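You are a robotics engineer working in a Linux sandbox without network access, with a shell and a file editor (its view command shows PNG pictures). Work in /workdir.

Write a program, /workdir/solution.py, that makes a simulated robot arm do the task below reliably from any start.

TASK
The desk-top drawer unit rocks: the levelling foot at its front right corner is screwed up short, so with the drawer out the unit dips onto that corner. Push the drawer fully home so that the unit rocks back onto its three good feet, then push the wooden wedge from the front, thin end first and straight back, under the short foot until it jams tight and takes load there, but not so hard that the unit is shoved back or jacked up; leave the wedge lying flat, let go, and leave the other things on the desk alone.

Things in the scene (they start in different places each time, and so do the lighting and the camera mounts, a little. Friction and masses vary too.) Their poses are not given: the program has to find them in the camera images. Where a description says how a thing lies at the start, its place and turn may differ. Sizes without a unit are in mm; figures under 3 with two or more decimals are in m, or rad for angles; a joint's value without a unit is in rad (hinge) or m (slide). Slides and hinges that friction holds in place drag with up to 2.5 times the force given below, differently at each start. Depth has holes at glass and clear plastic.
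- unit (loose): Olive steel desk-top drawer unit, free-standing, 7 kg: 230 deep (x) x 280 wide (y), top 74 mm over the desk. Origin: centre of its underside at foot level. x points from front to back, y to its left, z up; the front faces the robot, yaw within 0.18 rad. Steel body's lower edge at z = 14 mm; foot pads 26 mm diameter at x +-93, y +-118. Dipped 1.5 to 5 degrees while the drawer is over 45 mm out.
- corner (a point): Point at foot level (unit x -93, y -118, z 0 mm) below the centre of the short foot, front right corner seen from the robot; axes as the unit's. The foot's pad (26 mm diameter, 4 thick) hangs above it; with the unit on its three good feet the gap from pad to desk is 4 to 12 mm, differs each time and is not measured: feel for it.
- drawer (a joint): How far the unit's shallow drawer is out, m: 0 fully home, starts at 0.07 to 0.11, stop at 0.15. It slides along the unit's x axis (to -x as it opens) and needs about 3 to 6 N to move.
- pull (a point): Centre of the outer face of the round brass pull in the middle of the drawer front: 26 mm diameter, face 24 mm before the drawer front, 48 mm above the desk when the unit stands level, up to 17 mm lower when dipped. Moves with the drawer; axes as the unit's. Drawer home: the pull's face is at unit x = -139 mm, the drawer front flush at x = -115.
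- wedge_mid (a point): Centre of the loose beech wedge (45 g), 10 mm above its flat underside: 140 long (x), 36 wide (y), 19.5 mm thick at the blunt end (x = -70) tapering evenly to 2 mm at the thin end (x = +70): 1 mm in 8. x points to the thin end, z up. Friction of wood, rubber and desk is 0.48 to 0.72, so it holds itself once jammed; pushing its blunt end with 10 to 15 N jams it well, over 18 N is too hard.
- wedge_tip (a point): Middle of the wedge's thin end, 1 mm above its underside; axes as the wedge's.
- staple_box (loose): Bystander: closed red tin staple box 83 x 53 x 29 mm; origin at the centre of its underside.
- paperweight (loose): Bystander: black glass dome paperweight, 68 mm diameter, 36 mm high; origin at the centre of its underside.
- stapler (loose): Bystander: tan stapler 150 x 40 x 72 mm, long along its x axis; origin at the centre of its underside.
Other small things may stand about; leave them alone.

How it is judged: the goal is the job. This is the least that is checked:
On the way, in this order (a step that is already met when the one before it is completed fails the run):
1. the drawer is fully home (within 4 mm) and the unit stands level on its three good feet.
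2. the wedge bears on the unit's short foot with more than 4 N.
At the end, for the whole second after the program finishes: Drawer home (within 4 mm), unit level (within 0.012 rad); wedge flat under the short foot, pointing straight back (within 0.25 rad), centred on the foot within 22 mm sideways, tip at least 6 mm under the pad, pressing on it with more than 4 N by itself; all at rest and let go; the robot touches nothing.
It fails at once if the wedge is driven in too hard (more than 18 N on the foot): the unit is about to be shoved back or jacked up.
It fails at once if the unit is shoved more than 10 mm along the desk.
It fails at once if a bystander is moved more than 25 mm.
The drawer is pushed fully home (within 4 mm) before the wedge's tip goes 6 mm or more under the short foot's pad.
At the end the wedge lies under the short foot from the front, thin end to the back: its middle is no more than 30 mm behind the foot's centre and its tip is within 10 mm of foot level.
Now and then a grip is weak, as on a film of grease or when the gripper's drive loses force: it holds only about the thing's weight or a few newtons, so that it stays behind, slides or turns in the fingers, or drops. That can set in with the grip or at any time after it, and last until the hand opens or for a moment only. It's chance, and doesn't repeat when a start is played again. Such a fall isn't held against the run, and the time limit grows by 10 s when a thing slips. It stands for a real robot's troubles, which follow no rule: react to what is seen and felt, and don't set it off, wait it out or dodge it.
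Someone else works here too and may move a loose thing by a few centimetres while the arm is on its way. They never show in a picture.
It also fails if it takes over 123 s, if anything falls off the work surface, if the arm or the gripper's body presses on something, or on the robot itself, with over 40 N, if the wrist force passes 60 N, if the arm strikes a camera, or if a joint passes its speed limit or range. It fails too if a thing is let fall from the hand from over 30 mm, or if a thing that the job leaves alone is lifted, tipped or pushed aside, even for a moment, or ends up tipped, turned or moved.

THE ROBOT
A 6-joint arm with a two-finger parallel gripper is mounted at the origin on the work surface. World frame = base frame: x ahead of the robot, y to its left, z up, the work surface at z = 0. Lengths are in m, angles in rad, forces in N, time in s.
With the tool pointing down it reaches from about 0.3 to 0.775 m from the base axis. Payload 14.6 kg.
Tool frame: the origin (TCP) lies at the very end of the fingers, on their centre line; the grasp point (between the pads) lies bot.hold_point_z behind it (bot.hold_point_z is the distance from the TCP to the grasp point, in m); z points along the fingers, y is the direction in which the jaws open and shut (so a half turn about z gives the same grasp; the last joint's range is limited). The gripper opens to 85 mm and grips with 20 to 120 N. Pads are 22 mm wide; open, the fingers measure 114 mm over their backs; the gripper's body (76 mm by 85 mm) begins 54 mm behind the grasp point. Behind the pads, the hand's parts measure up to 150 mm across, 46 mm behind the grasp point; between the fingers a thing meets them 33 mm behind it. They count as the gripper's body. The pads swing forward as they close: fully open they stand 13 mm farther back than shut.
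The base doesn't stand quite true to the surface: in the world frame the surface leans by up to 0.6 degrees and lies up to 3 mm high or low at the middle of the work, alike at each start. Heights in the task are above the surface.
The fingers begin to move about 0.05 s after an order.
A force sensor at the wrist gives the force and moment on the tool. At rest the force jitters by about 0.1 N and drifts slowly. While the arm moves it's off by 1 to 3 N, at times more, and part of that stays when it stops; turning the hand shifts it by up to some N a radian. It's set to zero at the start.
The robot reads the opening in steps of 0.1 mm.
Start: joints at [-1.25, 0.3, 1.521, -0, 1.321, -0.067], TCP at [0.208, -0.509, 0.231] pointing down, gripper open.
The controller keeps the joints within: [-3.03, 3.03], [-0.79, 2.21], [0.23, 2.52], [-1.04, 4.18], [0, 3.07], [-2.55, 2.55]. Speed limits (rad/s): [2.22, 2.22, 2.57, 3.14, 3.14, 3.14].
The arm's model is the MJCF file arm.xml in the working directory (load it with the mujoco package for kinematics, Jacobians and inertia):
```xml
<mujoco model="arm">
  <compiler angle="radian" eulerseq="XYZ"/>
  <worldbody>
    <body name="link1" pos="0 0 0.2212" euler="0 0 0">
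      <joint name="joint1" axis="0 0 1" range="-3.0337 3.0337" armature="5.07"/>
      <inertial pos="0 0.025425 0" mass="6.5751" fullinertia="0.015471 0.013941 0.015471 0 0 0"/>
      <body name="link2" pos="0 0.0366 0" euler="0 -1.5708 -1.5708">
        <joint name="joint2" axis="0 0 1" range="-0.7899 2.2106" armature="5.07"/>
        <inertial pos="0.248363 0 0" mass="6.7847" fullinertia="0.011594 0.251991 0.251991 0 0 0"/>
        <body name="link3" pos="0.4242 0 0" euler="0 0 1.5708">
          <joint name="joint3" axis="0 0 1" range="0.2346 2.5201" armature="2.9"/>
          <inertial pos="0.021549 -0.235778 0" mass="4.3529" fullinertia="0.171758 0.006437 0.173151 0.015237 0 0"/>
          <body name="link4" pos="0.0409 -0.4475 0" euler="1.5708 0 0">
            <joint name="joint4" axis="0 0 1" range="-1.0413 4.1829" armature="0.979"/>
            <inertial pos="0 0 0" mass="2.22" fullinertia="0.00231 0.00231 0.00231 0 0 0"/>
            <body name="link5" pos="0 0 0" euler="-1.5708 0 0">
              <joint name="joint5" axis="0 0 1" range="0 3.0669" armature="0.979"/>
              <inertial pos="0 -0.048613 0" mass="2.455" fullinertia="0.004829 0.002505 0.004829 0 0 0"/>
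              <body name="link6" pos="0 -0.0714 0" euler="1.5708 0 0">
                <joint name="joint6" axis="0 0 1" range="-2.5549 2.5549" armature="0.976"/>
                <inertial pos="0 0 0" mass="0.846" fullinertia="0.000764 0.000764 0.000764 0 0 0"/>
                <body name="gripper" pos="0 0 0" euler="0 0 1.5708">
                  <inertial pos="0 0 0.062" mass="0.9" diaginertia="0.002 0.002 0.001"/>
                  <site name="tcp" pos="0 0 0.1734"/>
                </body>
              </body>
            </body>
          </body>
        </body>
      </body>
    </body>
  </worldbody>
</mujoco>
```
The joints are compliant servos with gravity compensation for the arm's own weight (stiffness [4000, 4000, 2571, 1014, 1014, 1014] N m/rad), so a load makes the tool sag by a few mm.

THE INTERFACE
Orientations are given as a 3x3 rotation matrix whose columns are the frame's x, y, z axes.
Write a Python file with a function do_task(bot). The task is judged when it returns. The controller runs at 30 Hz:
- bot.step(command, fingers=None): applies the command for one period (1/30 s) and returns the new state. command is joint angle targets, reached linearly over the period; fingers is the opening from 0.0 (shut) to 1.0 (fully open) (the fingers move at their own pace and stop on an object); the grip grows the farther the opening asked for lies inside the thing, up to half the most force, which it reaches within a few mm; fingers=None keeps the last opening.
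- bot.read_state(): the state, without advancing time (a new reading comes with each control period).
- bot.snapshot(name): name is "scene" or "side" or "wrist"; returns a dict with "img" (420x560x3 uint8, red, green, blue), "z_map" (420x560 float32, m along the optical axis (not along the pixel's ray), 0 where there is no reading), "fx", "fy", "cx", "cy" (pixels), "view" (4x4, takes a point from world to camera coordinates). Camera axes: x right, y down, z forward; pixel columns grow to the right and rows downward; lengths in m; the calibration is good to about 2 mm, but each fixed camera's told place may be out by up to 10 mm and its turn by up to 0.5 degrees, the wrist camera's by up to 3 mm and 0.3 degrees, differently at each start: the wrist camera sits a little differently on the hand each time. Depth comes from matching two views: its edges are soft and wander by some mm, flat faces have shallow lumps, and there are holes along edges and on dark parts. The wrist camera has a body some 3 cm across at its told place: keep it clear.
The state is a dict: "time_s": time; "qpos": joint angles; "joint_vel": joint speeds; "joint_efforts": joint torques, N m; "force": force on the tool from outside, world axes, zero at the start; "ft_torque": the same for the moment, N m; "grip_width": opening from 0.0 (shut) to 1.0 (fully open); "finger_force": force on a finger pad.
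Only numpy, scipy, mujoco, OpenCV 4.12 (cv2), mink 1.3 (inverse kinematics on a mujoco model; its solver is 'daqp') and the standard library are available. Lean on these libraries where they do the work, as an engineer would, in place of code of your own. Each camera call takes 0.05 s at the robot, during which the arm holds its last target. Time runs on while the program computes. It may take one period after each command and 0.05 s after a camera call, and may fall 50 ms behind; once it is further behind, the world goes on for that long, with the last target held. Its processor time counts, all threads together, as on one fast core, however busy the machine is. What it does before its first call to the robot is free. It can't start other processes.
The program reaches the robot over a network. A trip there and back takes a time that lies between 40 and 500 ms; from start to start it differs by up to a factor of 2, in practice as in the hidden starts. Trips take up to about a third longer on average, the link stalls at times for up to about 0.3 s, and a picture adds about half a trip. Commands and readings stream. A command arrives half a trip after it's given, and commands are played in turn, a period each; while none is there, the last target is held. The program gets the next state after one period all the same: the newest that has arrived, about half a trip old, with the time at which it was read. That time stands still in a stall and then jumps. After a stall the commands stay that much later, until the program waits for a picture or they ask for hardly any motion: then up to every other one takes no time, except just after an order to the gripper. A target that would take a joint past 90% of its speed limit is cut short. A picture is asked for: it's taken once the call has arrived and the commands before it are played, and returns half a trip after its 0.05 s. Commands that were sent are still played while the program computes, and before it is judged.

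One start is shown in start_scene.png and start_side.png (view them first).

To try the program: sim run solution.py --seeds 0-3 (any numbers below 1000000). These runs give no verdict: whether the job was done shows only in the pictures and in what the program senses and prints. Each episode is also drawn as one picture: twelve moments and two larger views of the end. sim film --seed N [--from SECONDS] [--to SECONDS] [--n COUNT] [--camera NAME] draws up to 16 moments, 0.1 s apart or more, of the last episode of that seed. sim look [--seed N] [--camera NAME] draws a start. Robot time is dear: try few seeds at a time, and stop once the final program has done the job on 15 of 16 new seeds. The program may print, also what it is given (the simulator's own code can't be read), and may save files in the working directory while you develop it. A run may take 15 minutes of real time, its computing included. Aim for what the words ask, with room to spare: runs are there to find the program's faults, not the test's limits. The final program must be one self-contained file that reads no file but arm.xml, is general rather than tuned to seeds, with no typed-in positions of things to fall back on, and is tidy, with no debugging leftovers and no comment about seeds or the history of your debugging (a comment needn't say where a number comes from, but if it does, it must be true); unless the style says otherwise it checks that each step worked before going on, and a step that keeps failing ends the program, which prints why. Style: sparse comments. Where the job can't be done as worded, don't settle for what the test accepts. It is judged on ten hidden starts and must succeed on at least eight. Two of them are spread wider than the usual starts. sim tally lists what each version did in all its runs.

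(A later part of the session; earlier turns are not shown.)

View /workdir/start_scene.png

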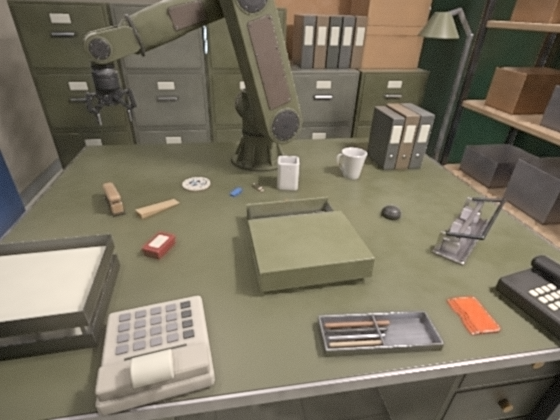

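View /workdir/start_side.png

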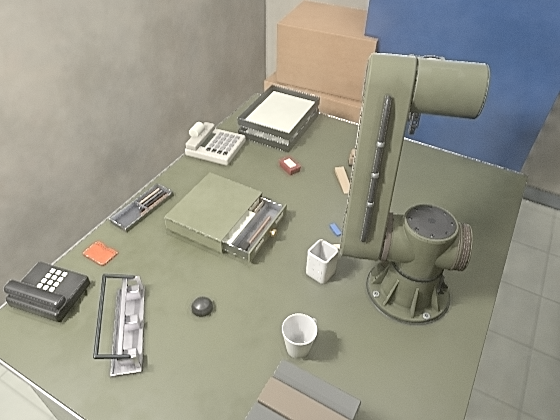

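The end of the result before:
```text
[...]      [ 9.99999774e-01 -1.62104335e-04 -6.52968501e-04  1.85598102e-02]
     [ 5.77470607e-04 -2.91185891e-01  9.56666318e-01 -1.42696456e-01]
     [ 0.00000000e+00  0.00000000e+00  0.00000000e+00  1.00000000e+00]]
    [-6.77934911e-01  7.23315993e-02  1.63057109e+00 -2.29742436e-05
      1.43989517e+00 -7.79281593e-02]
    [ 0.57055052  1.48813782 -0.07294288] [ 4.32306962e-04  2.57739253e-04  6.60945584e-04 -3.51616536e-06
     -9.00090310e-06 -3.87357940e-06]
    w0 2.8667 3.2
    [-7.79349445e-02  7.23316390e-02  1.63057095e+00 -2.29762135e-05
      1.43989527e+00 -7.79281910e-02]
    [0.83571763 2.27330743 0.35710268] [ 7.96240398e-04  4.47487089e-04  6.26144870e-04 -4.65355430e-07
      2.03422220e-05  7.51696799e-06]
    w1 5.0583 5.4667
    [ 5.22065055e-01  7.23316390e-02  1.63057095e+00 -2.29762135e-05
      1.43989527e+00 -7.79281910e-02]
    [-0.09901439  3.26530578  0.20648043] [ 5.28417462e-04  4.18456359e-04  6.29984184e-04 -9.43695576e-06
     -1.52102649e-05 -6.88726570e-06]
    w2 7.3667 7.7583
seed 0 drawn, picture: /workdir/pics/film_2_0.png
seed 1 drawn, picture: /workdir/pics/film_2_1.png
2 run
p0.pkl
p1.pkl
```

```bash
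cd /workdir; cat > viz.py <<'E'
import pickle,numpy as np,cv2,sys
def cloud(s):
    z=s['z_map'];v,u=np.mgrid[:420,:560]
    P=np.stack([(u-s['cx'])/s['fx']*z,(v-s['cy'])/s['fy']*z,z],-1)
    T=np.linalg.inv(s['view']);return P@T[:3,:3].T+T[:3,3]
def pair(s,hi=.1):
    P=cloud(s);h=cv2.applyColorMap(np.uint8(np.clip((P[...,2]+.01)/hi,0,1)*255),cv2.COLORMAP_TURBO);h[s['z_map']==0]=0
    return np.vstack([s['img'][...,::-1],h])
if __name__=='__main__':
    o=pickle.load(open(sys.argv[1],'rb'));ks=sys.argv[2:]
    for k in ks:print(k,o[k]['fx'],o[k]['cx'],np.linalg.inv(o[k]['view'])[:3,3])
    cv2.imwrite('pics/m.png',np.hstack([pair(o[k]) for k in ks]))
E
python viz.py data/p0.pkl scene side wrist; cp pics/m.png pics/m2.png; python viz.py data/p0.pkl w0 w1 w2
```

View /workdir/pics/m2.png

View /workdir/pics/m.png

```text
scene 334.7430908207213 277.2238527689317 [ 1.36976498 -0.16046108  0.56661089]
side 452.5120431296286 270.4284830060145 [-0.04161729  0.96433692  1.17538126]
wrist 370.1550221297931 275.03093396735545 [ 0.28309459 -0.49844938  0.37337728]
w0 370.1550221297931 275.03093396735545 [ 0.4449     -0.21518979  0.44218314]
w1 370.1550221297931 275.03093396735545 [0.48870382 0.07359731 0.44217521]
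w2 370.1550221297931 275.03093396735545 [0.36178495 0.3366884  0.4421758 ]
```

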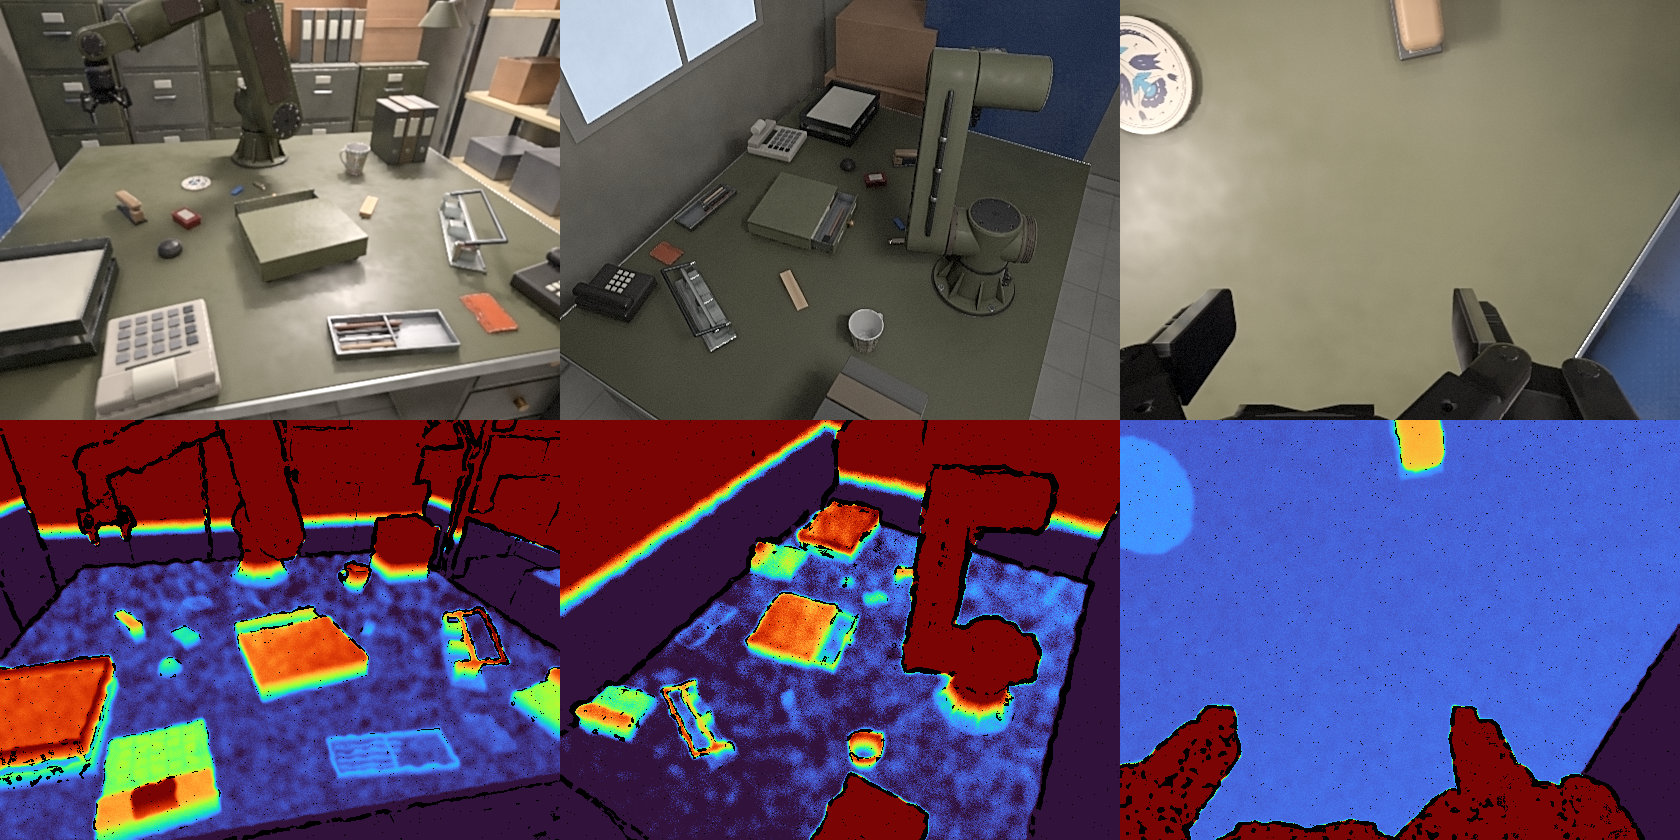

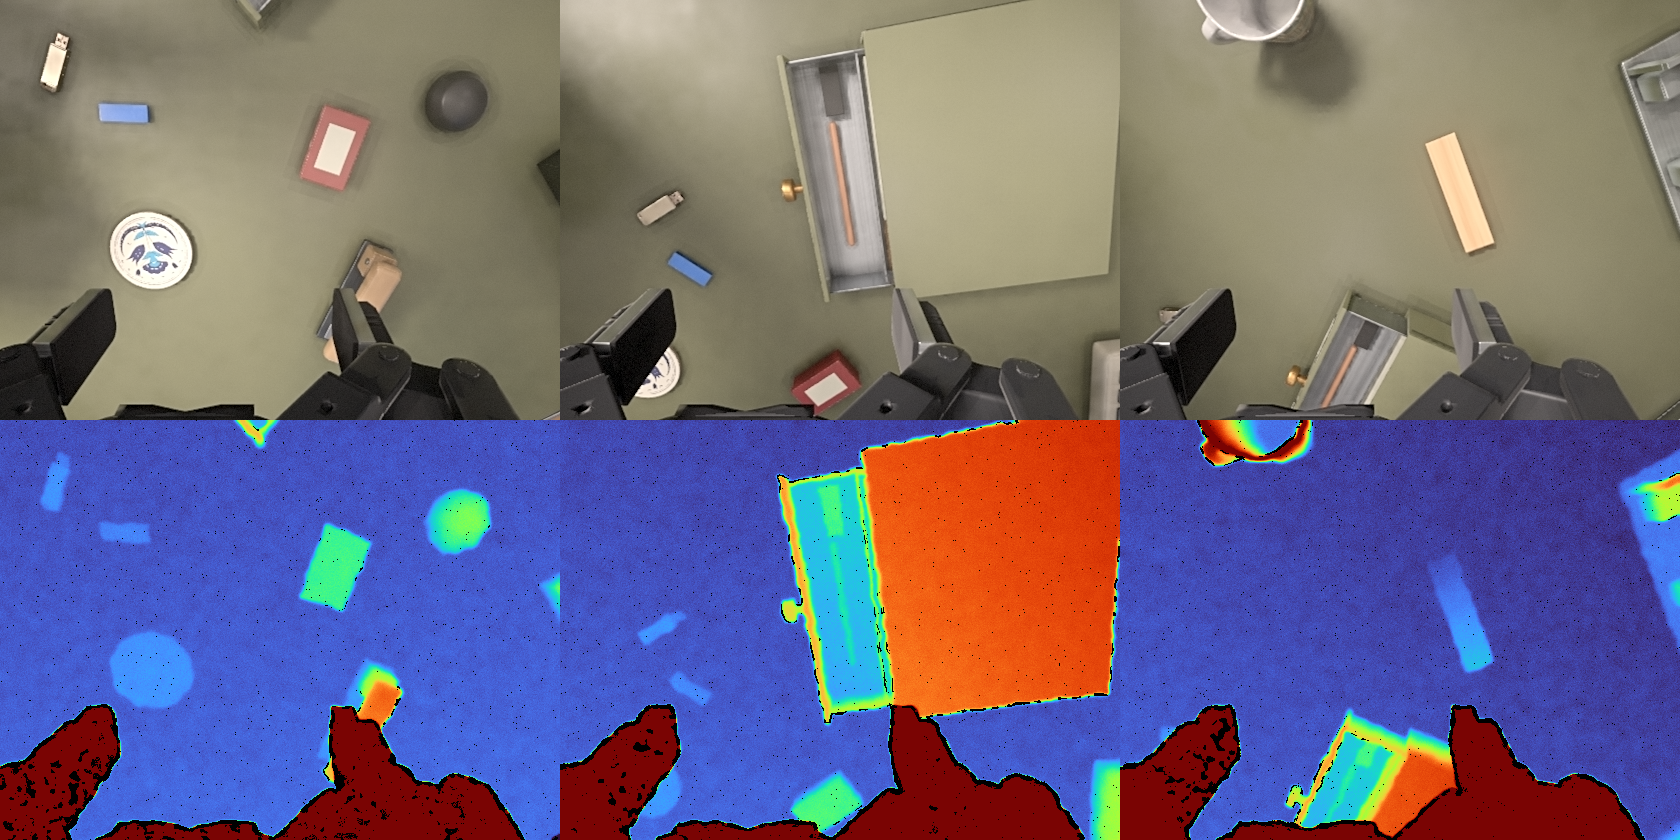

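```bash
cd /workdir; cat > a.py <<'E'
from viz import *
np.set_printoptions(precision=1,suppress=True,linewidth=200)
o=pickle.load(open('data/p0.pkl','rb'));o1=pickle.load(open('data/p1.pkl','rb'))
s=o['w2'];P=cloud(s)*1e3
print(s['img'][190,315:365:2].T);print(P[190,315:365:2].T)
s=o['w1'];P=cloud(s)*1e3
print(P[150,305:330].T);print(s['img'][150,305:330].T);print(P[190,215:245].T);print(P[272:295,450].T)
for n,(u,v) in dict(usb=(100,207),er=(130,268),unit=(440,150)).items():print(n,P[v,u])
print(o['w0']['img'][280,375],o['w0']['img'][120,320])
E
python a.py; python viz.py data/p1.pkl w0 w1 w2
```

View /workdir/pics/m.png

```text
[[164 157 150 137 255 254 255 255 255 255 253 255 253 255 255 255 254 255 255 255 213 140 151 160 163]
 [149 141 131 111 223 217 222 220 217 212 208 212 211 217 220 223 222 222 224 228 183 117 132 142 146]
 [119 112 101  77 183 173 176 175 170 166 161 166 165 171 175 178 176 177 179 185 145  84 101 112 115]]
[[455.3 457.1 459.3 461.4 462.6 463.5 465.5 467.3 469.3 471.4 473.4 474.6 476.9 479.3 480.6 483.  485.3 486.6 488.8 490.9 493.8 497.3 500.6 502.2 504.5]
 [284.4 285.9 287.2 288.6 290.3 292.2 293.5 295.  296.3 297.6 299.  300.6 301.8 303.1 304.6 305.8 307.1 308.6 309.9 311.3 312.4 313.6 314.7 316.2 317.5]
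 [ -2.7  -2.1  -2.7  -2.9   0.6   5.5   5.1   6.1   6.1   5.5   5.4   8.2   7.    5.7   7.9   6.5   5.4   7.6   7.1   6.7   3.4  -1.5  -5.7  -4.2  -5.1]]
[[521.5 522.4 523.3 523.9 524.4 525.4 526.8 528.6 530.  530.9 531.4 531.6 532.  532.2 532.4 532.9 533.5 534.4 535.5 536.4 537.3 538.6 539.3 540.5 541.5]
 [ 28.2  28.4  28.8  29.4  30.1  30.3  29.9  29.1  28.7  29.   29.6  30.5  31.3  32.1  32.8  33.3  33.7  33.7  33.7  33.7  33.8  33.6  33.8  33.6  33.6]
 [ 17.1  19.2  22.5  27.8  35.2  36.3  32.6  25.5  22.1  24.6  30.5  38.6  45.6  53.2  59.8  64.9  68.3  68.8  68.2  68.8  69.2  67.6  69.5  68.   67.9]]
[[199 198 189 185 178 132 104 105 110 141 202 232 211 179 185 186 188 189 188 188 186 188 189 187 187]
 [194 192 183 179 173 126  99  99 103 134 194 223 202 171 176 178 180 181 180 180 179 181 181 180 180]
 [190 188 178 175 168 121  92  91  93 121 178 204 179 145 148 148 150 151 150 149 148 150 151 149 149]]
[[414.2 415.3 416.7 417.9 419.7 421.8 488.7 488.7 430.3 432.2 433.5 434.6 435.9 436.9 438.1 439.2 440.1 441.  442.2 443.2 443.8 444.8 445.7 446.9 447.9 449.  450.3 451.6 453.1 454.6]
 [-21.9 -22.  -21.8 -21.8 -21.  -19.8  73.6  73.6 -12.5 -11.4 -10.9 -11.  -10.6 -10.6 -10.4 -10.4 -10.8 -11.  -10.9 -11.1 -12.  -12.  -12.5 -12.4 -12.5 -12.4 -12.1 -11.5 -10.6  -9.7]
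 [ -0.5  -1.1  -0.2  -0.2   3.4   9.2 442.2 442.2  42.8  48.2  50.2  49.9  51.6  51.5  52.5  52.5  50.9  49.8  50.2  49.4  45.2  45.1  43.   43.4  42.8  43.2  44.8  47.5  51.7  56. ]]
[[ 679.4  679.4  679.8  679.4  680.1  680.3  679.9  680.6  680.4  681.2  682.3  685.7  691.4  488.7  488.7  714.4  717.1  718.4  718.8  719.5  719.6  719.6  719.7]
 [ -98.3  -99.4 -100.8 -101.5 -103.2 -104.4 -105.1 -106.8 -107.6 -109.5 -111.5 -115.9 -122.4   73.6   73.6 -148.5 -152.4 -154.9 -156.5 -158.6 -159.9 -161.1 -162.5]
 [  69.7   70.    69.6   70.6   69.6   69.6   70.6   69.6   70.3   69.1   67.4   61.1   50.5  442.2  442.2    7.     2.2    0.1   -0.2   -1.3   -1.1   -0.6   -0.4]]
usb [275.2 -41.    8.5]
er [ 301.6 -122.2    6.7]
unit [650.3  34.1  72.1]
[204 167 134] [174 124 114]
w0 370.1550221297931 275.03093396735545 [ 0.44489738 -0.21519291  0.44218353]
w1 370.1550221297931 275.03093396735545 [0.48870107 0.07360478 0.44217639]
w2 370.1550221297931 275.03093396735545 [0.36178463 0.33668642 0.44217692]
```

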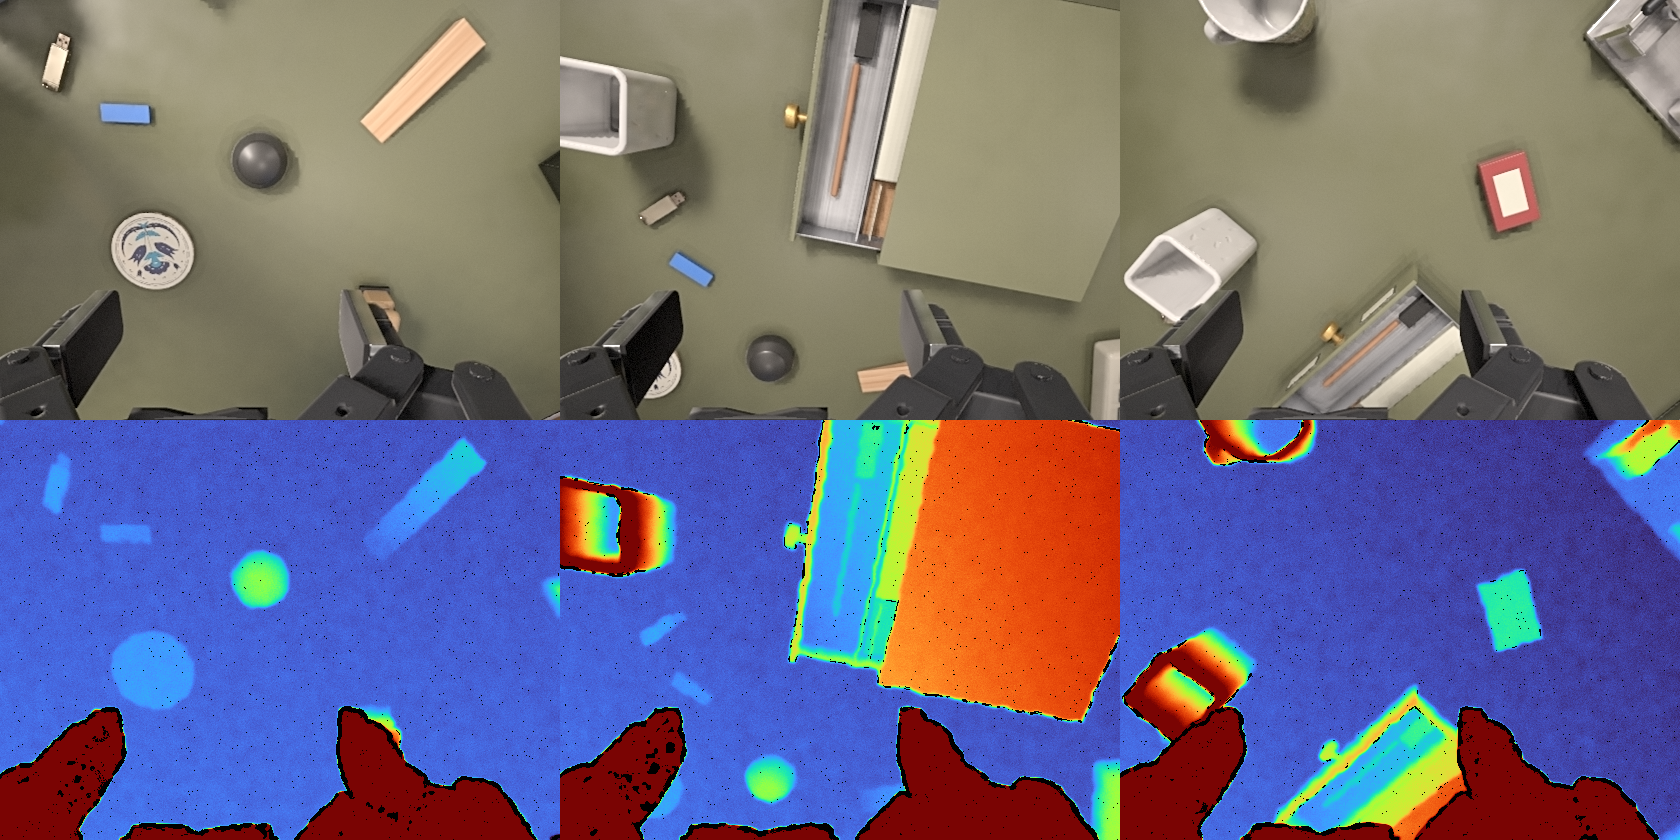

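```bash
cd /workdir; cat > solution.py <<'E'
"""Close the drawer of the rocking unit, then jam the wedge under its short foot.

Positions are (x, y, height above the desk); the hand always points down and
its yaw is the heading of the tool's x axis.
"""
from collections import deque
from dataclasses import dataclass
from itertools import product

import cv2
import mink
import mujoco
import numpy as np
from scipy.optimize import least_squares

DT = 1 / 30
UP = np.array([0.0, 0.0, 1.0])

SERVO_STIFFNESS = np.array([4000, 4000, 2571, 1014, 1014, 1014.0])
JOINT_SPEED = 0.6 * np.array([2.22, 2.22, 2.57, 3.14, 3.14, 3.14])
SHOULDER_OFFSET = 0.0366
WRIST_RANGE = 2.4
FULL_OPENING = 0.085
PAD_HALF = 0.011

UNIT_HALF = np.array([0.115, 0.140])
UNIT_TOP = 0.074
FOOT_Y = -0.118
FOOT_FRONT = -0.106
PULL_HOME = -0.139

WEDGE_HALF = np.array([0.070, 0.018])
WEDGE_SLOPE = 0.125
WEDGE_MID_THICKNESS = 0.01075
WEDGE_BALANCE = -0.019
JAM_FORCE = 12.5


class Failure(Exception):
    """A step could not be done."""


def wrap(angle):
    return (angle + np.pi) % (2 * np.pi) - np.pi


def heading(yaw):
    return np.array([np.cos(yaw), np.sin(yaw), 0.0])


@dataclass
class Pose:
    """A place and a heading on the desk."""
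    xy: np.ndarray
    yaw: float

    @property
    def axes(self):
        c, s = np.cos(self.yaw), np.sin(self.yaw)
        return np.array([[c, -s], [s, c]])

    def world(self, local):
        return np.asarray(local) @ self.axes.T + self.xy

    def local(self, world):
        return (np.asarray(world)[..., :2] - self.xy) @ self.axes


@dataclass
class Unit(Pose):
    tilt: float = 0.0


@dataclass
class Wedge(Pose):
    base: float = 0.0
    tilt: float = 0.0


# ---------------------------------------------------------------- motion

def wrist_angle(xy, yaw):
    """Angle of the last joint with the hand at xy and yaw."""
    base = np.arctan2(xy[1], xy[0]) - np.arcsin(SHOULDER_OFFSET / np.hypot(xy[0], xy[1]))
    return wrap(base + np.pi / 2 - yaw), base


def unwrap_yaw(xy, yaw):
    """The equivalent yaw that the last joint reaches without crossing its stop."""
    angle, base = wrist_angle(xy, yaw)
    return base + np.pi / 2 - angle


def yaw_reachable(xy, yaw):
    return abs(wrist_angle(xy, yaw)[0]) < WRIST_RANGE


def finger_retreat(opening):
    """How far the fingertips stand behind the TCP at this opening."""
    link, shut = 0.057, -0.006
    return np.sqrt(link**2 - shut**2) - np.sqrt(link**2 - (shut + opening / 2) ** 2)


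class Arm:
    def __init__(self, bot):
        self.bot = bot
        self.model = mujoco.MjModel.from_xml_path("arm.xml")
        self.config = mink.Configuration(self.model)
        self.task = mink.FrameTask("tcp", "site", position_cost=1.0, orientation_cost=0.3)
        self.limits = [mink.ConfigurationLimit(self.model)]
        self.desk = np.zeros(3)
        self.forces = deque(maxlen=4)
        self.state = bot.read_state()
        self.q = np.array(self.state["qpos"])
        self.pos, turn = self.forward(self.q)
        self.yaw = unwrap_yaw(self.pos, np.arctan2(turn[1, 0], turn[0, 0]))
        self.opening = FULL_OPENING

    def desk_z(self, pos):
        return self.desk @ [pos[0], pos[1], 1.0]

    def set_desk(self, plane):
        self.pos = self.pos + UP * self.desk_z(self.pos)
        self.desk = np.array(plane)
        self.pos = self.pos - UP * self.desk_z(self.pos)

    def forward(self, q):
        self.config.update(np.asarray(q))
        frame = self.config.get_transform_frame_to_world("tcp", "site").as_matrix()
        return frame[:3, 3] - UP * self.desk_z(frame[:3, 3]), frame[:3, :3]

    def inverse(self, pos, yaw, guess):
        frame = np.eye(4)
        frame[:3, :3] = np.column_stack([heading(yaw), heading(yaw - np.pi / 2), -UP])
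        frame[:3, 3] = pos + UP * self.desk_z(pos)
        self.task.set_target(mink.SE3.from_matrix(frame))
        self.config.update(guess)
        for _ in range(30):
            if np.linalg.norm(self.task.compute_error(self.config)) < 1e-5:
                return self.config.q.copy()
            rate = mink.solve_ik(self.config, [self.task], 1.0, "daqp", damping=1e-8, limits=self.limits)
            self.config.integrate_inplace(rate, 1.0)
        raise Failure(f"the hand cannot reach {np.round(pos, 3)}")

    def stiffness(self, direction):
        self.config.update(self.q)
        jacobian = np.zeros((3, self.model.nv))
        mujoco.mj_jacSite(self.model, self.config.data, jacobian, None, self.model.site("tcp").id)
        return 1 / np.sum((direction @ jacobian) ** 2 / SERVO_STIFFNESS)

    @property
    def measured(self):
        return self.forward(self.state["qpos"])[0]

    @property
    def width(self):
        return self.state["grip_width"] * FULL_OPENING

    @property
    def force(self):
        return np.mean(self.forces, axis=0)

    def step(self):
        """Play one period; tell whether a new reading came."""
        before = self.state["time_s"]
        self.state = self.bot.step(self.q, self.opening / FULL_OPENING)
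        fresh = self.state["time_s"] > before
        if fresh:
            self.forces.append(np.array(self.state["force"]))
        return fresh

    def go(self, pos, yaw):
        self.q = self.inverse(pos, yaw, self.q)
        self.pos, self.yaw = pos, yaw
        return self.step()

    def hold(self, periods):
        for _ in range(periods):
            self.step()

    def settle(self):
        """Wait until the delayed readings show the arm at rest on its target."""
        calm = 0
        for _ in range(45):
            if self.step():
                arrived = np.abs(self.state["qpos"] - self.q).max() < 0.006
                calm = calm + 1 if arrived and np.abs(self.state["joint_vel"]).max() < 0.012 else 0
            if calm >= self.forces.maxlen:
                return

    def set_fingers(self, opening):
        """Order an opening and wait until the fingers have stopped."""
        self.opening = opening
        start = self.width
        widths = deque(maxlen=5)
        for _ in range(75):
            if self.step():
                widths.append(self.width)
            begun = abs(self.width - start) > 0.001 or abs(self.width - opening) < 0.002
            if begun and len(widths) == widths.maxlen and np.ptp(widths) < 0.0003:
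                return

    def move(self, pos, yaw=None, speed=0.35, abort=None):
        """Straight move; False if abort() stopped it."""
        start, start_yaw = self.pos, self.yaw
        shift = np.asarray(pos) - start
        turn = 0.0 if yaw is None else unwrap_yaw(pos, yaw) - start_yaw
        length = np.linalg.norm(shift)
        if length < 1e-4 and abs(turn) < 1e-3:
            return True
        knots = [self.q]
        for u in np.linspace(0, 1, 7)[1:]:
            knots.append(self.inverse(start + u * shift, start_yaw + u * turn, knots[-1]))
        joint_time = 1.5 * 6 * np.max(np.abs(np.diff(knots, axis=0)) / JOINT_SPEED)
        duration = max(length / speed, joint_time, np.sqrt(6 * length / 1.5), np.sqrt(abs(turn)), 0.2)
        for u in np.linspace(0, 1, int(duration / DT) + 2)[1:]:
            u = u * u * (3 - 2 * u)
            self.go(start + u * shift, start_yaw + u * turn)
            if abort and abort():
                return False
        return True

    def move_height(self, height, **options):
        return self.move(np.r_[self.pos[:2], height], **options)

    def feel(self, direction, distance, limit, speed=0.02, zero=None):
        """Advance until the resistance reaches limit; False if it never does.

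        The target leads the last position read by no more than the servos turn
        into the limit force, so late readings cannot cause an overload.
        """
        self.settle()
        zero = self.force if zero is None else zero
        start, origin = self.pos, self.measured
        stiffness = self.stiffness(direction)
        lead, inching = 0.85 * limit / stiffness, 3.0 / stiffness
        sent, fresh = 0.0, True
        while True:
            moved = (self.measured - origin) @ direction
            if min((zero - f) @ direction for f in list(self.forces)[-2:]) >= limit:
                return True
            if moved >= distance - 0.0003:
                return False
            if sent > moved + 3 * lead + 0.002:
                raise Failure("the arm is blocked but the wrist feels nothing")
            sent = max(sent + inching * DT * fresh, min(sent + speed * DT, moved + lead, distance))
            fresh = self.go(start + sent * direction, self.yaw)


# ---------------------------------------------------------------- perception

def grow(mask, pixels):
    kernel = np.ones((2 * pixels + 1,) * 2, np.uint8)
    return cv2.dilate(mask.astype(np.uint8), kernel) > 0


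def shrink(mask, pixels):
    return ~grow(~mask, pixels)


def blobs(mask, least):
    count, labels, stats, _ = cv2.connectedComponentsWithStats(mask.astype(np.uint8))
    return [labels == i for i in range(1, count) if stats[i, cv2.CC_STAT_AREA] >= least]


def plane_z(plane, points):
    return points[..., 0] * plane[0] + points[..., 1] * plane[1] + plane[2]


def fit_plane(points, bands):
    """z = ax + by + c, refitted to the points within each band in turn."""
    design = np.c_[points[:, :2], np.ones(len(points))]
    plane = np.linalg.lstsq(design, points[:, 2], rcond=None)[0]
    for band in bands:
        error = np.abs(design @ plane - points[:, 2])
        keep = error < max(band, np.percentile(error, 40))
        plane = np.linalg.lstsq(design[keep], points[keep, 2], rcond=None)[0]
    return plane


def bounding_box(xy):
    """Pose (along the longer side), length and width of the smallest box."""
    centre, (a, b), degrees = cv2.minAreaRect(np.float32(xy * 1000))
    yaw = np.radians(degrees) + (np.pi / 2 if b > a else 0.0)
    return Pose(np.array(centre) / 1000, yaw), max(a, b) / 1000, min(a, b) / 1000


def fit_rectangle(outline, half, guess):
    """Lay a rectangle of known size on a partly seen outline; give the median misfit too."""
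    def misfit(p):
        return np.max(np.abs(Pose(p[:2], p[2]).local(outline)) - half, axis=1)

    start = p = np.r_[guess.xy, guess.yaw]
    for scale in (0.01, 0.002):
        p = least_squares(lambda p: np.r_[misfit(p), 0.02 * (p - start)], p, loss="cauchy",
                          f_scale=scale, x_scale=[1, 1, 10], max_nfev=25).x
    return Pose(p[:2], p[2]), np.median(np.abs(misfit(p)))


class View:
    """A wrist picture as points whose heights count from the desk seen in it."""

    def __init__(self, arm):
        arm.hold(4)
        shot = arm.bot.snapshot("wrist")
        depth = cv2.medianBlur(shot["z_map"], 5)
        v, u = np.indices(depth.shape, np.float32)
        rays = np.dstack([(u - shot["cx"]) / shot["fx"], (v - shot["cy"]) / shot["fy"], np.ones_like(u)])
        camera = np.linalg.inv(shot["view"]).astype(np.float32)
        points = (rays * depth[..., None]).astype(np.float32) @ camera[:3, :3].T + camera[:3, 3]
        self.valid = depth > 0
        near = np.hypot(points[..., 0] - arm.pos[0], points[..., 1] - arm.pos[1]) < 0.09
        hand = near & self.valid & (points[..., 2] > arm.pos[2] + arm.desk_z(arm.pos) - 0.008)
        self.blind = grow(hand, 8)
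        self.blind[:3] = self.blind[-3:] = self.blind[:, :3] = self.blind[:, -3:] = True
        self.clear = self.valid & ~self.blind

        low = self.clear & (np.abs(points[..., 2] - plane_z(arm.desk, points)) < 0.014)
        self.desk_points = points[::5, ::5][low[::5, ::5]].astype(float)
        if len(self.desk_points) < 200:
            raise Failure("the wrist camera does not see the desk")
        points[..., 2] -= plane_z(fit_plane(self.desk_points, (0.004, 0.002, 0.0015)), points)
        self.points, self.height = points, points[..., 2]

        colour = cv2.blur(shot["img"], (3, 3)).astype(np.float32) + 1
        desk = np.median(colour[::5, ::5][low[::5, ::5]], axis=0)
        red, green, blue = np.moveaxis(colour / desk, 2, 0)
        self.wood = self.valid & (red > 1.15) & (red > 1.06 * green) & (red > 1.04 * blue) & (green > 0.6 * red)

    def outline(self, mask, hidden):
        contours, _ = cv2.findContours(mask.astype(np.uint8), cv2.RETR_EXTERNAL, cv2.CHAIN_APPROX_NONE)
        u, v = max(contours, key=len)[::2, 0].T
        keep = self.valid[v, u] & ~grow(hidden, 4)[v, u]
        return self.points[v[keep], u[keep], :2].astype(float)

    def unit(self, guess):
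        """The unit's pose from its top face, or None."""
        raised = self.clear & (np.abs(self.height - UNIT_TOP) < 0.025)
        core = raised & np.all(np.abs(guess.local(self.points)) < UNIT_HALF - 0.02, axis=2)
        if core.sum() < 3000:
            return None
        plane = fit_plane(self.points[core][::11].astype(float), (0.005, 0.002, 0.0015))
        top = raised & (np.abs(self.height - plane_z(plane, self.points)) < 0.004)
        top = grow(shrink(top, 9), 9)
        top = max(blobs(top, 3000), key=lambda blob: (blob & core).sum(), default=None)
        if top is None:
            return None
        outline = self.outline(top, self.blind)
        if len(outline) < 60:
            return None
        pose, misfit = fit_rectangle(outline, UNIT_HALF - 0.001, guess)
        if misfit > 0.004:
            return None
        return Unit(pose.xy + UNIT_TOP * plane[:2], pose.yaw, np.hypot(*plane[:2]))

    def pull(self, unit):
        """The pull's face as (x, y) in the unit's frame, or None."""
        local = unit.local(self.points)
        x, y = local[..., 0], local[..., 1]
        ahead = self.clear & (x > -0.30) & (x < -0.12) & (np.abs(y) < 0.02)
        ahead = grow(shrink(ahead & (self.height > 0.028) & (self.height < 0.066), 2), 2)
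        if ahead.sum() < 40:
            return None
        face = np.percentile(x[ahead], 1.5)
        return np.array([face, np.median(y[ahead & (x < face + 0.008)])])

    def wedges(self, least_length=0.115):
        """Wooden slopes of the wedge's size; the thin end may be hidden."""
        found = []
        for blob in blobs(grow(shrink(self.wood & ~self.blind, 2), 2), 600):
            box, length, width = bounding_box(self.points[shrink(blob, 1) & self.valid][:, :2])
            if not (least_length < length < 0.16 and 0.026 < width < 0.048):
                continue
            plane = fit_plane(self.points[shrink(blob, 4) & self.valid][::3].astype(float), (0.002,))
            yaw = box.yaw if plane[:2] @ heading(box.yaw)[:2] < 0 else box.yaw + np.pi
            axis = heading(yaw)[:2]
            tilt = np.linalg.norm(plane[:2] + WEDGE_SLOPE * axis)
            guess = Pose(box.xy + (WEDGE_HALF[0] - length / 2) * axis, yaw)
            taller = self.valid & (self.height > plane_z(plane, box.xy) + 0.025)
            outline = self.outline(blob, self.blind | grow(taller, 4))
            if tilt > 0.2 or len(outline) < 30:
                continue
            pose, misfit = fit_rectangle(outline, WEDGE_HALF, guess)
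            base = plane_z(plane, pose.xy) - WEDGE_MID_THICKNESS
            on_desk_or_unit = base < 0.02 or abs(base - UNIT_TOP) < 0.005
            if misfit < 0.004 and on_desk_or_unit:
                found.append(Wedge(pose.xy, wrap(pose.yaw), base if base > 0.003 else 0.0, tilt))
        return sorted(found, key=lambda wedge: wedge.tilt + wedge.base)


def box_points(x_range, y_range, bottom):
    xs, ys = (np.linspace(a, b, int((b - a) / 0.012) + 2) for a, b in (x_range, y_range))
    return np.array(list(product(xs, ys, [bottom])))


def hand_shape(opening):
    """Points on the hand's underside: tool x, sideways, height over the TCP."""
    half = opening / 2
    boxes = [(0.012, half + 0.015, 0.0), (0.02, half + 0.028, 0.035), (0.02, 0.075, 0.06), (0.043, 0.043, 0.07)]
    parts = [box_points((-x, x), (-y, y), bottom) for x, y, bottom in boxes]
    return np.vstack(parts + [box_points((0.055, 0.092), (-0.037, 0.0), 0.125)])


class HeightMap:
    CELL = 0.004
    ORIGIN = np.array([-0.2, -0.9])
    SHAPE = (310, 450)
    UNSEEN = 0.1

    def __init__(self):
        self.grid = np.full(self.SHAPE, np.nan, np.float32)
        self.centres = (np.moveaxis(np.indices(self.SHAPE), 0, 2) + 0.5) * self.CELL + self.ORIGIN

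    def cells(self, xy):
        index = np.clip(((xy - self.ORIGIN) / self.CELL).astype(int), 0, np.array(self.SHAPE) - 1)
        return index[..., 0], index[..., 1]

    def add(self, view):
        points = view.points[::2, ::2][view.clear[::2, ::2]]
        seen = np.full(self.SHAPE, np.nan, np.float32)
        np.fmax.at(seen, self.cells(points[:, :2]), np.where(points[:, 2] > 0.004, points[:, 2], 0))
        self.grid = np.where(np.isnan(seen), self.grid, seen)

    def erase(self, wedge):
        inside = np.all(np.abs(wedge.local(self.centres)) < WEDGE_HALF + 0.007, axis=2)
        self.grid[inside & ~(self.grid > wedge.base + 0.026)] = wedge.base

    def inflated(self, margin):
        unseen = grow(shrink(np.isnan(self.grid), 4), 4)
        heights = np.where(unseen, self.UNSEEN, np.nan_to_num(self.grid)).astype(np.float32)
        size = 2 * round(margin / self.CELL) + 1
        return cv2.dilate(heights, cv2.getStructuringElement(cv2.MORPH_ELLIPSE, (size, size)))

    def floor(self, heights, shape, route):
        """Lowest TCP height at which the shape clears everything along the poses."""
        floor = 0.0
        for a, b in zip(route, route[1:]):
            count = int(max(np.linalg.norm(b.xy - a.xy) / 0.02, abs(b.yaw - a.yaw) / 0.2)) + 2
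            xy, yaw = np.linspace(a.xy, b.xy, count), np.linspace(a.yaw, b.yaw, count)[:, None]
            turned = np.exp(1j * yaw) * (shape[:, 0] + 1j * shape[:, 1])
            swept = np.dstack([turned.real, turned.imag]) + xy[:, None]
            floor = max(floor, np.max(heights[self.cells(swept)] - shape[:, 2]))
        return floor

    def unit(self):
        """Rough pose of the flat top that best matches the unit's, or None."""
        raised = shrink(grow(np.abs(self.grid - UNIT_TOP) < 0.02, 1), 1)
        best, least = None, 0.12
        for blob in blobs(grow(shrink(raised, 12), 12), 2000):
            box, length, width = bounding_box(self.centres[blob])
            yaw = wrap(2 * (box.yaw + np.pi / 2)) / 2
            error = abs(length - 2 * UNIT_HALF[1]) + abs(width - 2 * UNIT_HALF[0])
            if error < least and abs(yaw) < 0.6:
                best, least = Unit(box.xy, yaw), error
        return best


# ---------------------------------------------------------------- the job

class Job:
    def __init__(self, bot):
        self.map = HeightMap()
        self.arm = Arm(bot)
        self.unit = None
        self.wedge = None

    def say(self, text):
        print(f"{self.arm.state['time_s']:5.1f} s: {text}")

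    def look(self):
        view = View(self.arm)
        self.map.add(view)
        return view

    def travel(self, xy, yaw, height):
        """Move the empty hand, over whatever stands in between."""
        arm = self.arm
        route = [Pose(arm.pos[:2], arm.yaw), Pose(xy, unwrap_yaw(xy, yaw))]
        safe = self.map.floor(self.map.inflated(0.02), hand_shape(FULL_OPENING), route) + 0.025
        if arm.pos[2] < safe:
            arm.move_height(safe)
        arm.move(np.r_[xy, max(safe, height)], yaw)
        arm.move_height(height)

    def look_at(self, xy, yaw, height):
        """Take a picture with xy nearly straight below the camera."""
        if not yaw_reachable(xy, yaw):
            yaw += np.pi
        self.travel(xy - 0.035 * heading(yaw)[:2], yaw, height)
        return self.look()

    def survey(self):
        """Sweep the wrist camera over the desk to map it and find the unit and the wedge."""
        arm = self.arm
        desk_points, wedges = [], []
        self.look()
        arm.move_height(0.3)
        for bearing in np.linspace(-0.9, 0.7, 5):
            arm.move(0.53 * heading(bearing) + 0.36 * UP, bearing + np.pi / 2, speed=0.5)
            view = self.look()
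            desk_points.append(view.desk_points)
            wedges += view.wedges()
        arm.set_desk(fit_plane(np.vstack(desk_points), (0.004, 0.002, 0.002)))
        self.unit = self.map.unit()
        if self.unit is None:
            raise Failure("the drawer unit is not to be seen")
        self.wedge = min(wedges, key=lambda wedge: wedge.tilt + wedge.base, default=None)

    def inspect_unit(self, x):
        """Measure the unit from above its point (x, 0); give the pull's place."""
        for height in (0.28, 0.36):
            view = self.look_at(self.unit.world([x, 0.0]), self.unit.yaw, height)
            unit = view.unit(self.unit)
            pull = None if unit is None else view.pull(unit)
            if pull is not None:
                self.unit = unit
                self.say(f"drawer {1000 * (PULL_HOME - pull[0]):.1f} mm out, unit tilted {unit.tilt:.3f} rad")
                return pull
        raise Failure("the unit and its pull cannot be measured")

    def close_drawer(self):
        arm = self.arm
        pull = self.inspect_unit(-0.14)
        for _ in range(3):
            unit, back = self.unit, heading(self.unit.yaw)
            arm.opening = 0.0
            self.travel(unit.world([pull[0] - PAD_HALF - 0.016, pull[1] / 2]), unit.yaw, 0.075)
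            arm.settle()
            zero = arm.force
            if arm.move_height(0.028, speed=0.06, abort=lambda: arm.force[2] - zero[2] > 12):
                arm.settle()
                zero = arm.force
                drags = []

                def blocked():
                    drags.append((zero - arm.force) @ back)
                    return drags[-1] > 24

                nearly_home = np.r_[unit.world([PULL_HOME - PAD_HALF - 0.007, 0.0]), 0.03]
                if arm.move(nearly_home, speed=0.035, abort=blocked):
                    drag = np.median(drags[-20:])
                    stopped = arm.feel(back, 0.018, np.clip(drag + 8, 14, 24), speed=0.01, zero=zero)
                    self.say(f"drawer dragged with {drag:.1f} N, stop {'felt' if stopped else 'not felt'}")
                arm.move(arm.pos - 0.02 * back, speed=0.05)
            pull = self.inspect_unit(-0.07)
            if abs(pull[0] - PULL_HOME) < 0.004 and self.unit.tilt < 0.012:
                return
        raise Failure("the drawer does not go home with the unit level")

    def find_wedge(self):
        """Look from above where the wedge was last, then all over the desk."""
        for everywhere in (False, True):
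            if everywhere:
                self.survey()
            for height in (0.17, 0.33):
                if self.wedge is not None:
                    view = self.look_at(self.wedge.xy, self.grasp_yaw(self.wedge), self.wedge.base + height)
                    found = view.wedges()
                    if found:
                        self.wedge = found[0]
                        return
        raise Failure("the wedge is not to be seen lying flat on the desk")

    def grasp_yaw(self, wedge):
        """Of the two equivalent grasps, the one that asks least of the wrist."""
        lane = self.unit.world([-0.22, FOOT_Y])

        def effort(flip):
            pick, place = wedge.yaw + flip, self.unit.yaw + flip
            start, end = unwrap_yaw(wedge.xy, pick), unwrap_yaw(lane, place)
            strain = max(abs(wrist_angle(wedge.xy, pick)[0]), abs(wrist_angle(lane, place)[0]))
            return abs(start - self.arm.yaw) + 0.5 * abs(end - start) + 100 * max(0, strain - WRIST_RANGE + 0.2)

        return wedge.yaw + min((0.0, np.pi), key=effort)

    def plan_grasp(self):
        """Hand pose, opening and place along the wedge, near its balance point and clear of neighbours."""
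        wedge = self.wedge
        self.map.erase(wedge)
        yaw = self.grasp_yaw(wedge)
        for margin in (0.012, 0.008, 0.004, 0.0):
            heights = self.map.inflated(margin)
            for shift, opening in product((0, -0.01, 0.01, -0.02, 0.02, -0.035), (0.06, 0.05)):
                hand = Pose(wedge.world([WEDGE_BALANCE + shift, 0.0]), yaw)
                if self.map.floor(heights, hand_shape(opening), [hand, hand]) < wedge.base + 0.005:
                    return hand, opening, WEDGE_BALANCE + shift
        raise Failure("there is no room for the fingers beside the wedge")

    def holding(self):
        return abs(self.arm.width - 2 * WEDGE_HALF[1]) < 0.005

    def grasp(self):
        """Grip the wedge across its width; give the place along it, or None."""
        arm = self.arm
        for _ in range(3):
            hand, opening, along = self.plan_grasp()
            arm.opening = opening
            wedge = self.wedge
            if np.linalg.norm(hand.xy - arm.pos[:2]) > 0.006 or abs(wrap(hand.yaw - arm.yaw)) > 0.1:
                self.travel(hand.xy, hand.yaw, max(wedge.base + 0.07, min(arm.pos[2], 0.1)))
            arm.move(np.r_[hand.xy, wedge.base + 0.06], hand.yaw)
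            found = View(arm).wedges(0.1)
            if not found:
                self.say("the wedge is no longer below the hand")
                return None
            self.wedge = found[0]
            if np.linalg.norm(self.wedge.xy - wedge.xy) < 0.006 and abs(wrap(self.wedge.yaw - wedge.yaw)) < 0.08:
                break
            self.say("the wedge has moved")
            self.find_wedge()
        else:
            return None

        wedge = self.wedge
        yaw = hand.yaw + wrap(2 * (wedge.yaw - hand.yaw)) / 2
        touch = wedge.base - finger_retreat(opening)
        arm.move(np.r_[wedge.world([along, 0.0]), touch + 0.022], yaw, speed=0.1)
        if not arm.feel(-UP, 0.032, 14.0) or arm.measured[2] > touch + 0.007:
            self.say("the fingers did not meet the desk where expected")
            arm.move_height(wedge.base + 0.04, speed=0.1)
            return None
        arm.set_desk(arm.desk + UP * (arm.measured[2] - touch))
        arm.move_height(wedge.base + 0.0015)
        arm.set_fingers(0.022)
        if self.holding():
            return along
        self.say(f"the fingers closed to {1000 * arm.width:.0f} mm, not on the wedge")
        self.release()
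        return None

    def release(self):
        self.arm.set_fingers(0.05)
        self.arm.move_height(self.arm.pos[2] + 0.03, speed=0.1)

    def plan_carry(self, along, goal):
        """The lowest, then shortest, way to the goal by one turning point."""
        arm = self.arm
        load = box_points((-WEDGE_HALF[0] - along, WEDGE_HALF[0] - along), (-WEDGE_HALF[1], WEDGE_HALF[1]), -0.002)
        load[:, 0] *= np.sign(np.cos(arm.yaw - self.wedge.yaw))
        shape = np.vstack([hand_shape(2 * WEDGE_HALF[1]), load])
        heights = self.map.inflated(0.012)
        start = Pose(arm.pos[:2], arm.yaw)
        vias = [self.unit.world(p) for p in product((-0.2, -0.24, -0.28, -0.32), np.linspace(-0.3, 0.3, 7))]
        routes = [[start, goal]]
        for xy, share in product(vias, (0.0, 0.5, 1.0)):
            via = Pose(xy, start.yaw + share * (goal.yaw - start.yaw))
            if np.linalg.norm(xy) > 0.33 and abs(unwrap_yaw(xy, via.yaw) - via.yaw) < 1 and yaw_reachable(xy, via.yaw):
                routes.append([start, via, goal])
        plans = [(max(self.map.floor(heights, shape, route) + 0.014, 0.024), route) for route in routes]

        def cost(plan):
            height, route = plan
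            return 20 * height + sum(0.05 + np.linalg.norm(b.xy - a.xy) for a, b in zip(route, route[1:]))

        return min(plans, key=cost)

    def carry(self, along):
        """Lay the gripped wedge in front of the short foot, thin end at its edge."""
        arm, unit = self.arm, self.unit
        grip_height = arm.pos[2] - self.wedge.base
        flip = arm.yaw - self.wedge.yaw
        back = heading(unit.yaw)

        def hand_at(tip_x):
            return unit.world([tip_x - WEDGE_HALF[0] + along, FOOT_Y])

        def lost():
            return not self.holding()

        clear_x, lowering_x = -UNIT_HALF[0] - 0.028, -UNIT_HALF[0] - 0.014
        goal = Pose(hand_at(clear_x), unwrap_yaw(hand_at(clear_x), unit.yaw + flip))
        height, route = self.plan_carry(along, goal)
        self.say(f"carrying the wedge {1000 * height:.0f} mm over the desk")
        held = arm.move_height(height, speed=0.06, abort=lost)
        for pose in route[1:] + [Pose(hand_at(lowering_x), goal.yaw)]:
            held = held and arm.move(np.r_[pose.xy, height], pose.yaw, speed=0.2, abort=lost)
        held = held and arm.move_height(grip_height + 0.012, speed=0.08, abort=lost)
        if held:
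            arm.feel(-UP, 0.012, 10.0)
            if self.holding() and arm.measured[2] < grip_height + 0.003:
                arm.feel(back, FOOT_FRONT - 0.002 - lowering_x, 10.0)
        else:
            self.say("the wedge slipped from the fingers")
        hand = Pose(arm.measured[:2], arm.yaw - flip)
        self.wedge = Wedge(hand.world([-along, 0.0]), hand.yaw)
        self.release()
        return held

    def inspect_lane(self):
        """Measure wedge and unit in one picture; give the tip in the unit's frame and the skew, or None."""
        yaw = self.unit.yaw if np.cos(self.arm.yaw - self.unit.yaw) > 0 else self.unit.yaw + np.pi
        view = self.look_at(self.unit.world([-0.16, FOOT_Y]), yaw, 0.17)
        found = view.wedges(0.04)
        unit = view.unit(self.unit)
        if unit is None or not found:
            return None
        self.unit, self.wedge = unit, found[0]
        tip = unit.local(self.wedge.world([WEDGE_HALF[0], 0.0])) - [FOOT_FRONT, FOOT_Y]
        skew = wrap(self.wedge.yaw - unit.yaw)
        self.say(f"wedge tip {1000 * tip[0]:.1f} mm past the pad's edge, {1000 * tip[1]:.1f} mm aside, "
                 f"skew {skew:.3f} rad, tilt {self.wedge.tilt:.3f} rad")
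        return tip, skew

    def lined_up(self):
        seen = self.inspect_lane()
        if seen is None:
            return False
        tip, skew = seen
        return tip[0] > -0.04 and abs(tip[1]) < 0.008 and abs(skew) < 0.08 and self.wedge.tilt < 0.05

    def fetch_wedge(self):
        for _ in range(4):
            self.find_wedge()
            along = self.grasp()
            if along is not None and self.carry(along) and self.lined_up():
                return
        raise Failure("the wedge cannot be lined up with the short foot")

    def drive_wedge(self):
        """Push the blunt end with two slightly parted fingers; True once it has jammed."""
        arm, unit = self.arm, self.unit
        back = heading(unit.yaw)
        blunt = unit.local(self.wedge.world([-WEDGE_HALF[0], 0.0]))
        start = blunt - [PAD_HALF + 0.009, 0.0]
        arm.opening = 0.008
        self.travel(unit.world(start), arm.yaw, 0.03)
        if arm.feel(-UP, 0.03 - 0.006, 14.0):
            arm.move_height(arm.measured[2] + 0.002)
        jammed = False
        if arm.pos[2] < 0.015:
            deepest = FOOT_FRONT + 0.092 - 2 * WEDGE_HALF[0] - PAD_HALF
            jammed = arm.feel(back, deepest - start[0], JAM_FORCE, speed=0.012)
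            arm.hold(6)
            arm.move(arm.pos - 0.012 * back, speed=0.02)
        return jammed

    def jam_wedge(self):
        for _ in range(3):
            jammed = self.drive_wedge()
            self.say("the wedge has jammed" if jammed else "no jam was felt")
            seen = self.inspect_lane()
            if seen is None:
                raise Failure("the wedge is not to be seen at the short foot")
            tip, skew = seen
            if abs(tip[1]) > 0.018 or abs(skew) > 0.2:
                self.fetch_wedge()
            elif jammed and tip[0] > 0.008:
                return
        raise Failure("the wedge does not jam under the short foot")

    def run(self):
        self.survey()
        self.close_drawer()
        self.fetch_wedge()
        self.jam_wedge()
        if self.unit.tilt > 0.012:
            raise Failure("the unit does not stand level on the wedge")
        self.say("done")


def do_task(bot):
    job = Job(bot)
    try:
        job.run()
    except Failure as reason:
        job.say(f"giving up: {reason}")
E
cat > rec.txt <<'E'

_do=do_task
class _Rec:
    def __init__(s,b): s.b=b; s.log=[]; s.shots=[]; s.hold_point_z=b.hold_point_z
    def read_state(s): return s.b.read_state()
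    def step(s,q,f=None):
        st=s.b.step(q,f); s.log.append((np.array(q),f,st)); return st
    def snapshot(s,n):
        r=s.b.snapshot(n); a=s.job.arm; s.shots.append(dict(r,pos=a.pos.copy(),desk=a.desk.copy(),yaw=a.yaw,t=a.state['time_s'],unit=None if s.job.unit is None else (s.job.unit.xy,s.job.unit.yaw))); return r
def do_task(bot):
    import pickle,traceback,os,time
    r=_Rec(bot); job=r.job=Job(r)
    try: job.run()
    except Failure as e: job.say(f"giving up: {e}")
    except Exception: print(traceback.format_exc())
    n='data/r%05d.pkl'%(int(abs(r.log[3][2]['force'][0])*1e7)%100000); print(n)
    pickle.dump(dict(log=r.log,shots=r.shots,grid=job.map.grid,desk=job.arm.desk,unit=None if job.unit is None else (job.unit.xy,job.unit.yaw)),open(n,'wb'))
E
cat > off.py <<'E'
import pickle,sys,time,numpy as np,cv2
from solution import *
class FA:
    def __init__(s,sh): s.sh=sh; s.bot=s; s.pos=sh['pos']; s.desk=sh['desk']
    def hold(s,n):pass
    def snapshot(s,n):return s.sh
    def desk_z(s,p):return s.desk@[p[0],p[1],1]
if __name__=='__main__':
  class B:
    def read_state(s):return dict(qpos=np.array([-1.25,.3,1.521,0,1.321,-.067]),time_s=0)
    def step(s,q,f):return dict(qpos=q,time_s=0)
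  a=Arm(B());print(a.pos,a.yaw)
  t=time.time();a.move(np.array([.5,0,.2]),0.);print(time.time()-t,a.q,wrist_angle(a.pos,0.),a.stiffness(UP),a.stiffness(heading(0)))
  for f in('p0','p1'):
    o=pickle.load(open(f'data/{f}.pkl','rb'));M=HeightMap();V=[]
    for k in('w0','w1','w2'):
        sh=dict(o[k],pos=a.forward(o[k]['q'])[0],desk=np.zeros(3));t=time.process_time();v=View(FA(sh));M.add(v);V.append(v);print(v.wedges(),time.process_time()-t)
    u=M.unit();print(u)
    if u: u=V[1].unit(u);print(u,V[1].pull(u))
E
python off.py
```

```text
[ 0.2077469  -0.50916538  0.23122417] 0.3877889762405542
0.01860213279724121 [-7.32631386e-02  2.17899392e-01  1.69970195e+00  7.81173230e-06
  1.22398763e+00  1.49752319e+00] (np.float64(1.4975307981403922), np.float64(-0.07326552865450449)) 7900.107819849642 7546.905709717277
[] 0.050363288000000006
[] 0.027791623000000154
[Wedge(xy=array([0.48141741, 0.29871454]), yaw=np.float64(2.5569879501836166), base=0.0, tilt=np.float64(0.002607281936179082))] 0.03499749600000013
Unit(xy=array([0.652, 0.024]), yaw=np.float64(0.0), tilt=0.0)
Unit(xy=array([0.6518834 , 0.02523066]), yaw=np.float64(0.16223377713153367), tilt=np.float64(0.04926787366747615)) [-0.2272067  -0.00249084]
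[Wedge(xy=array([ 0.59233656, -0.28271994]), yaw=np.float64(-2.9180554204419984), base=0.0, tilt=np.float64(0.011576617003849165))] 0.042747310999999844
[] 0.027013581000000064
[] 0.02376970299999992
Unit(xy=array([0.662, 0.02 ]), yaw=np.float64(0.0), tilt=0.0)
Unit(xy=array([0.67854539, 0.02841456]), yaw=np.float64(-0.1725767959380735), tilt=np.float64(0.07580378834615274)) [-0.24527856 -0.00443623]
```

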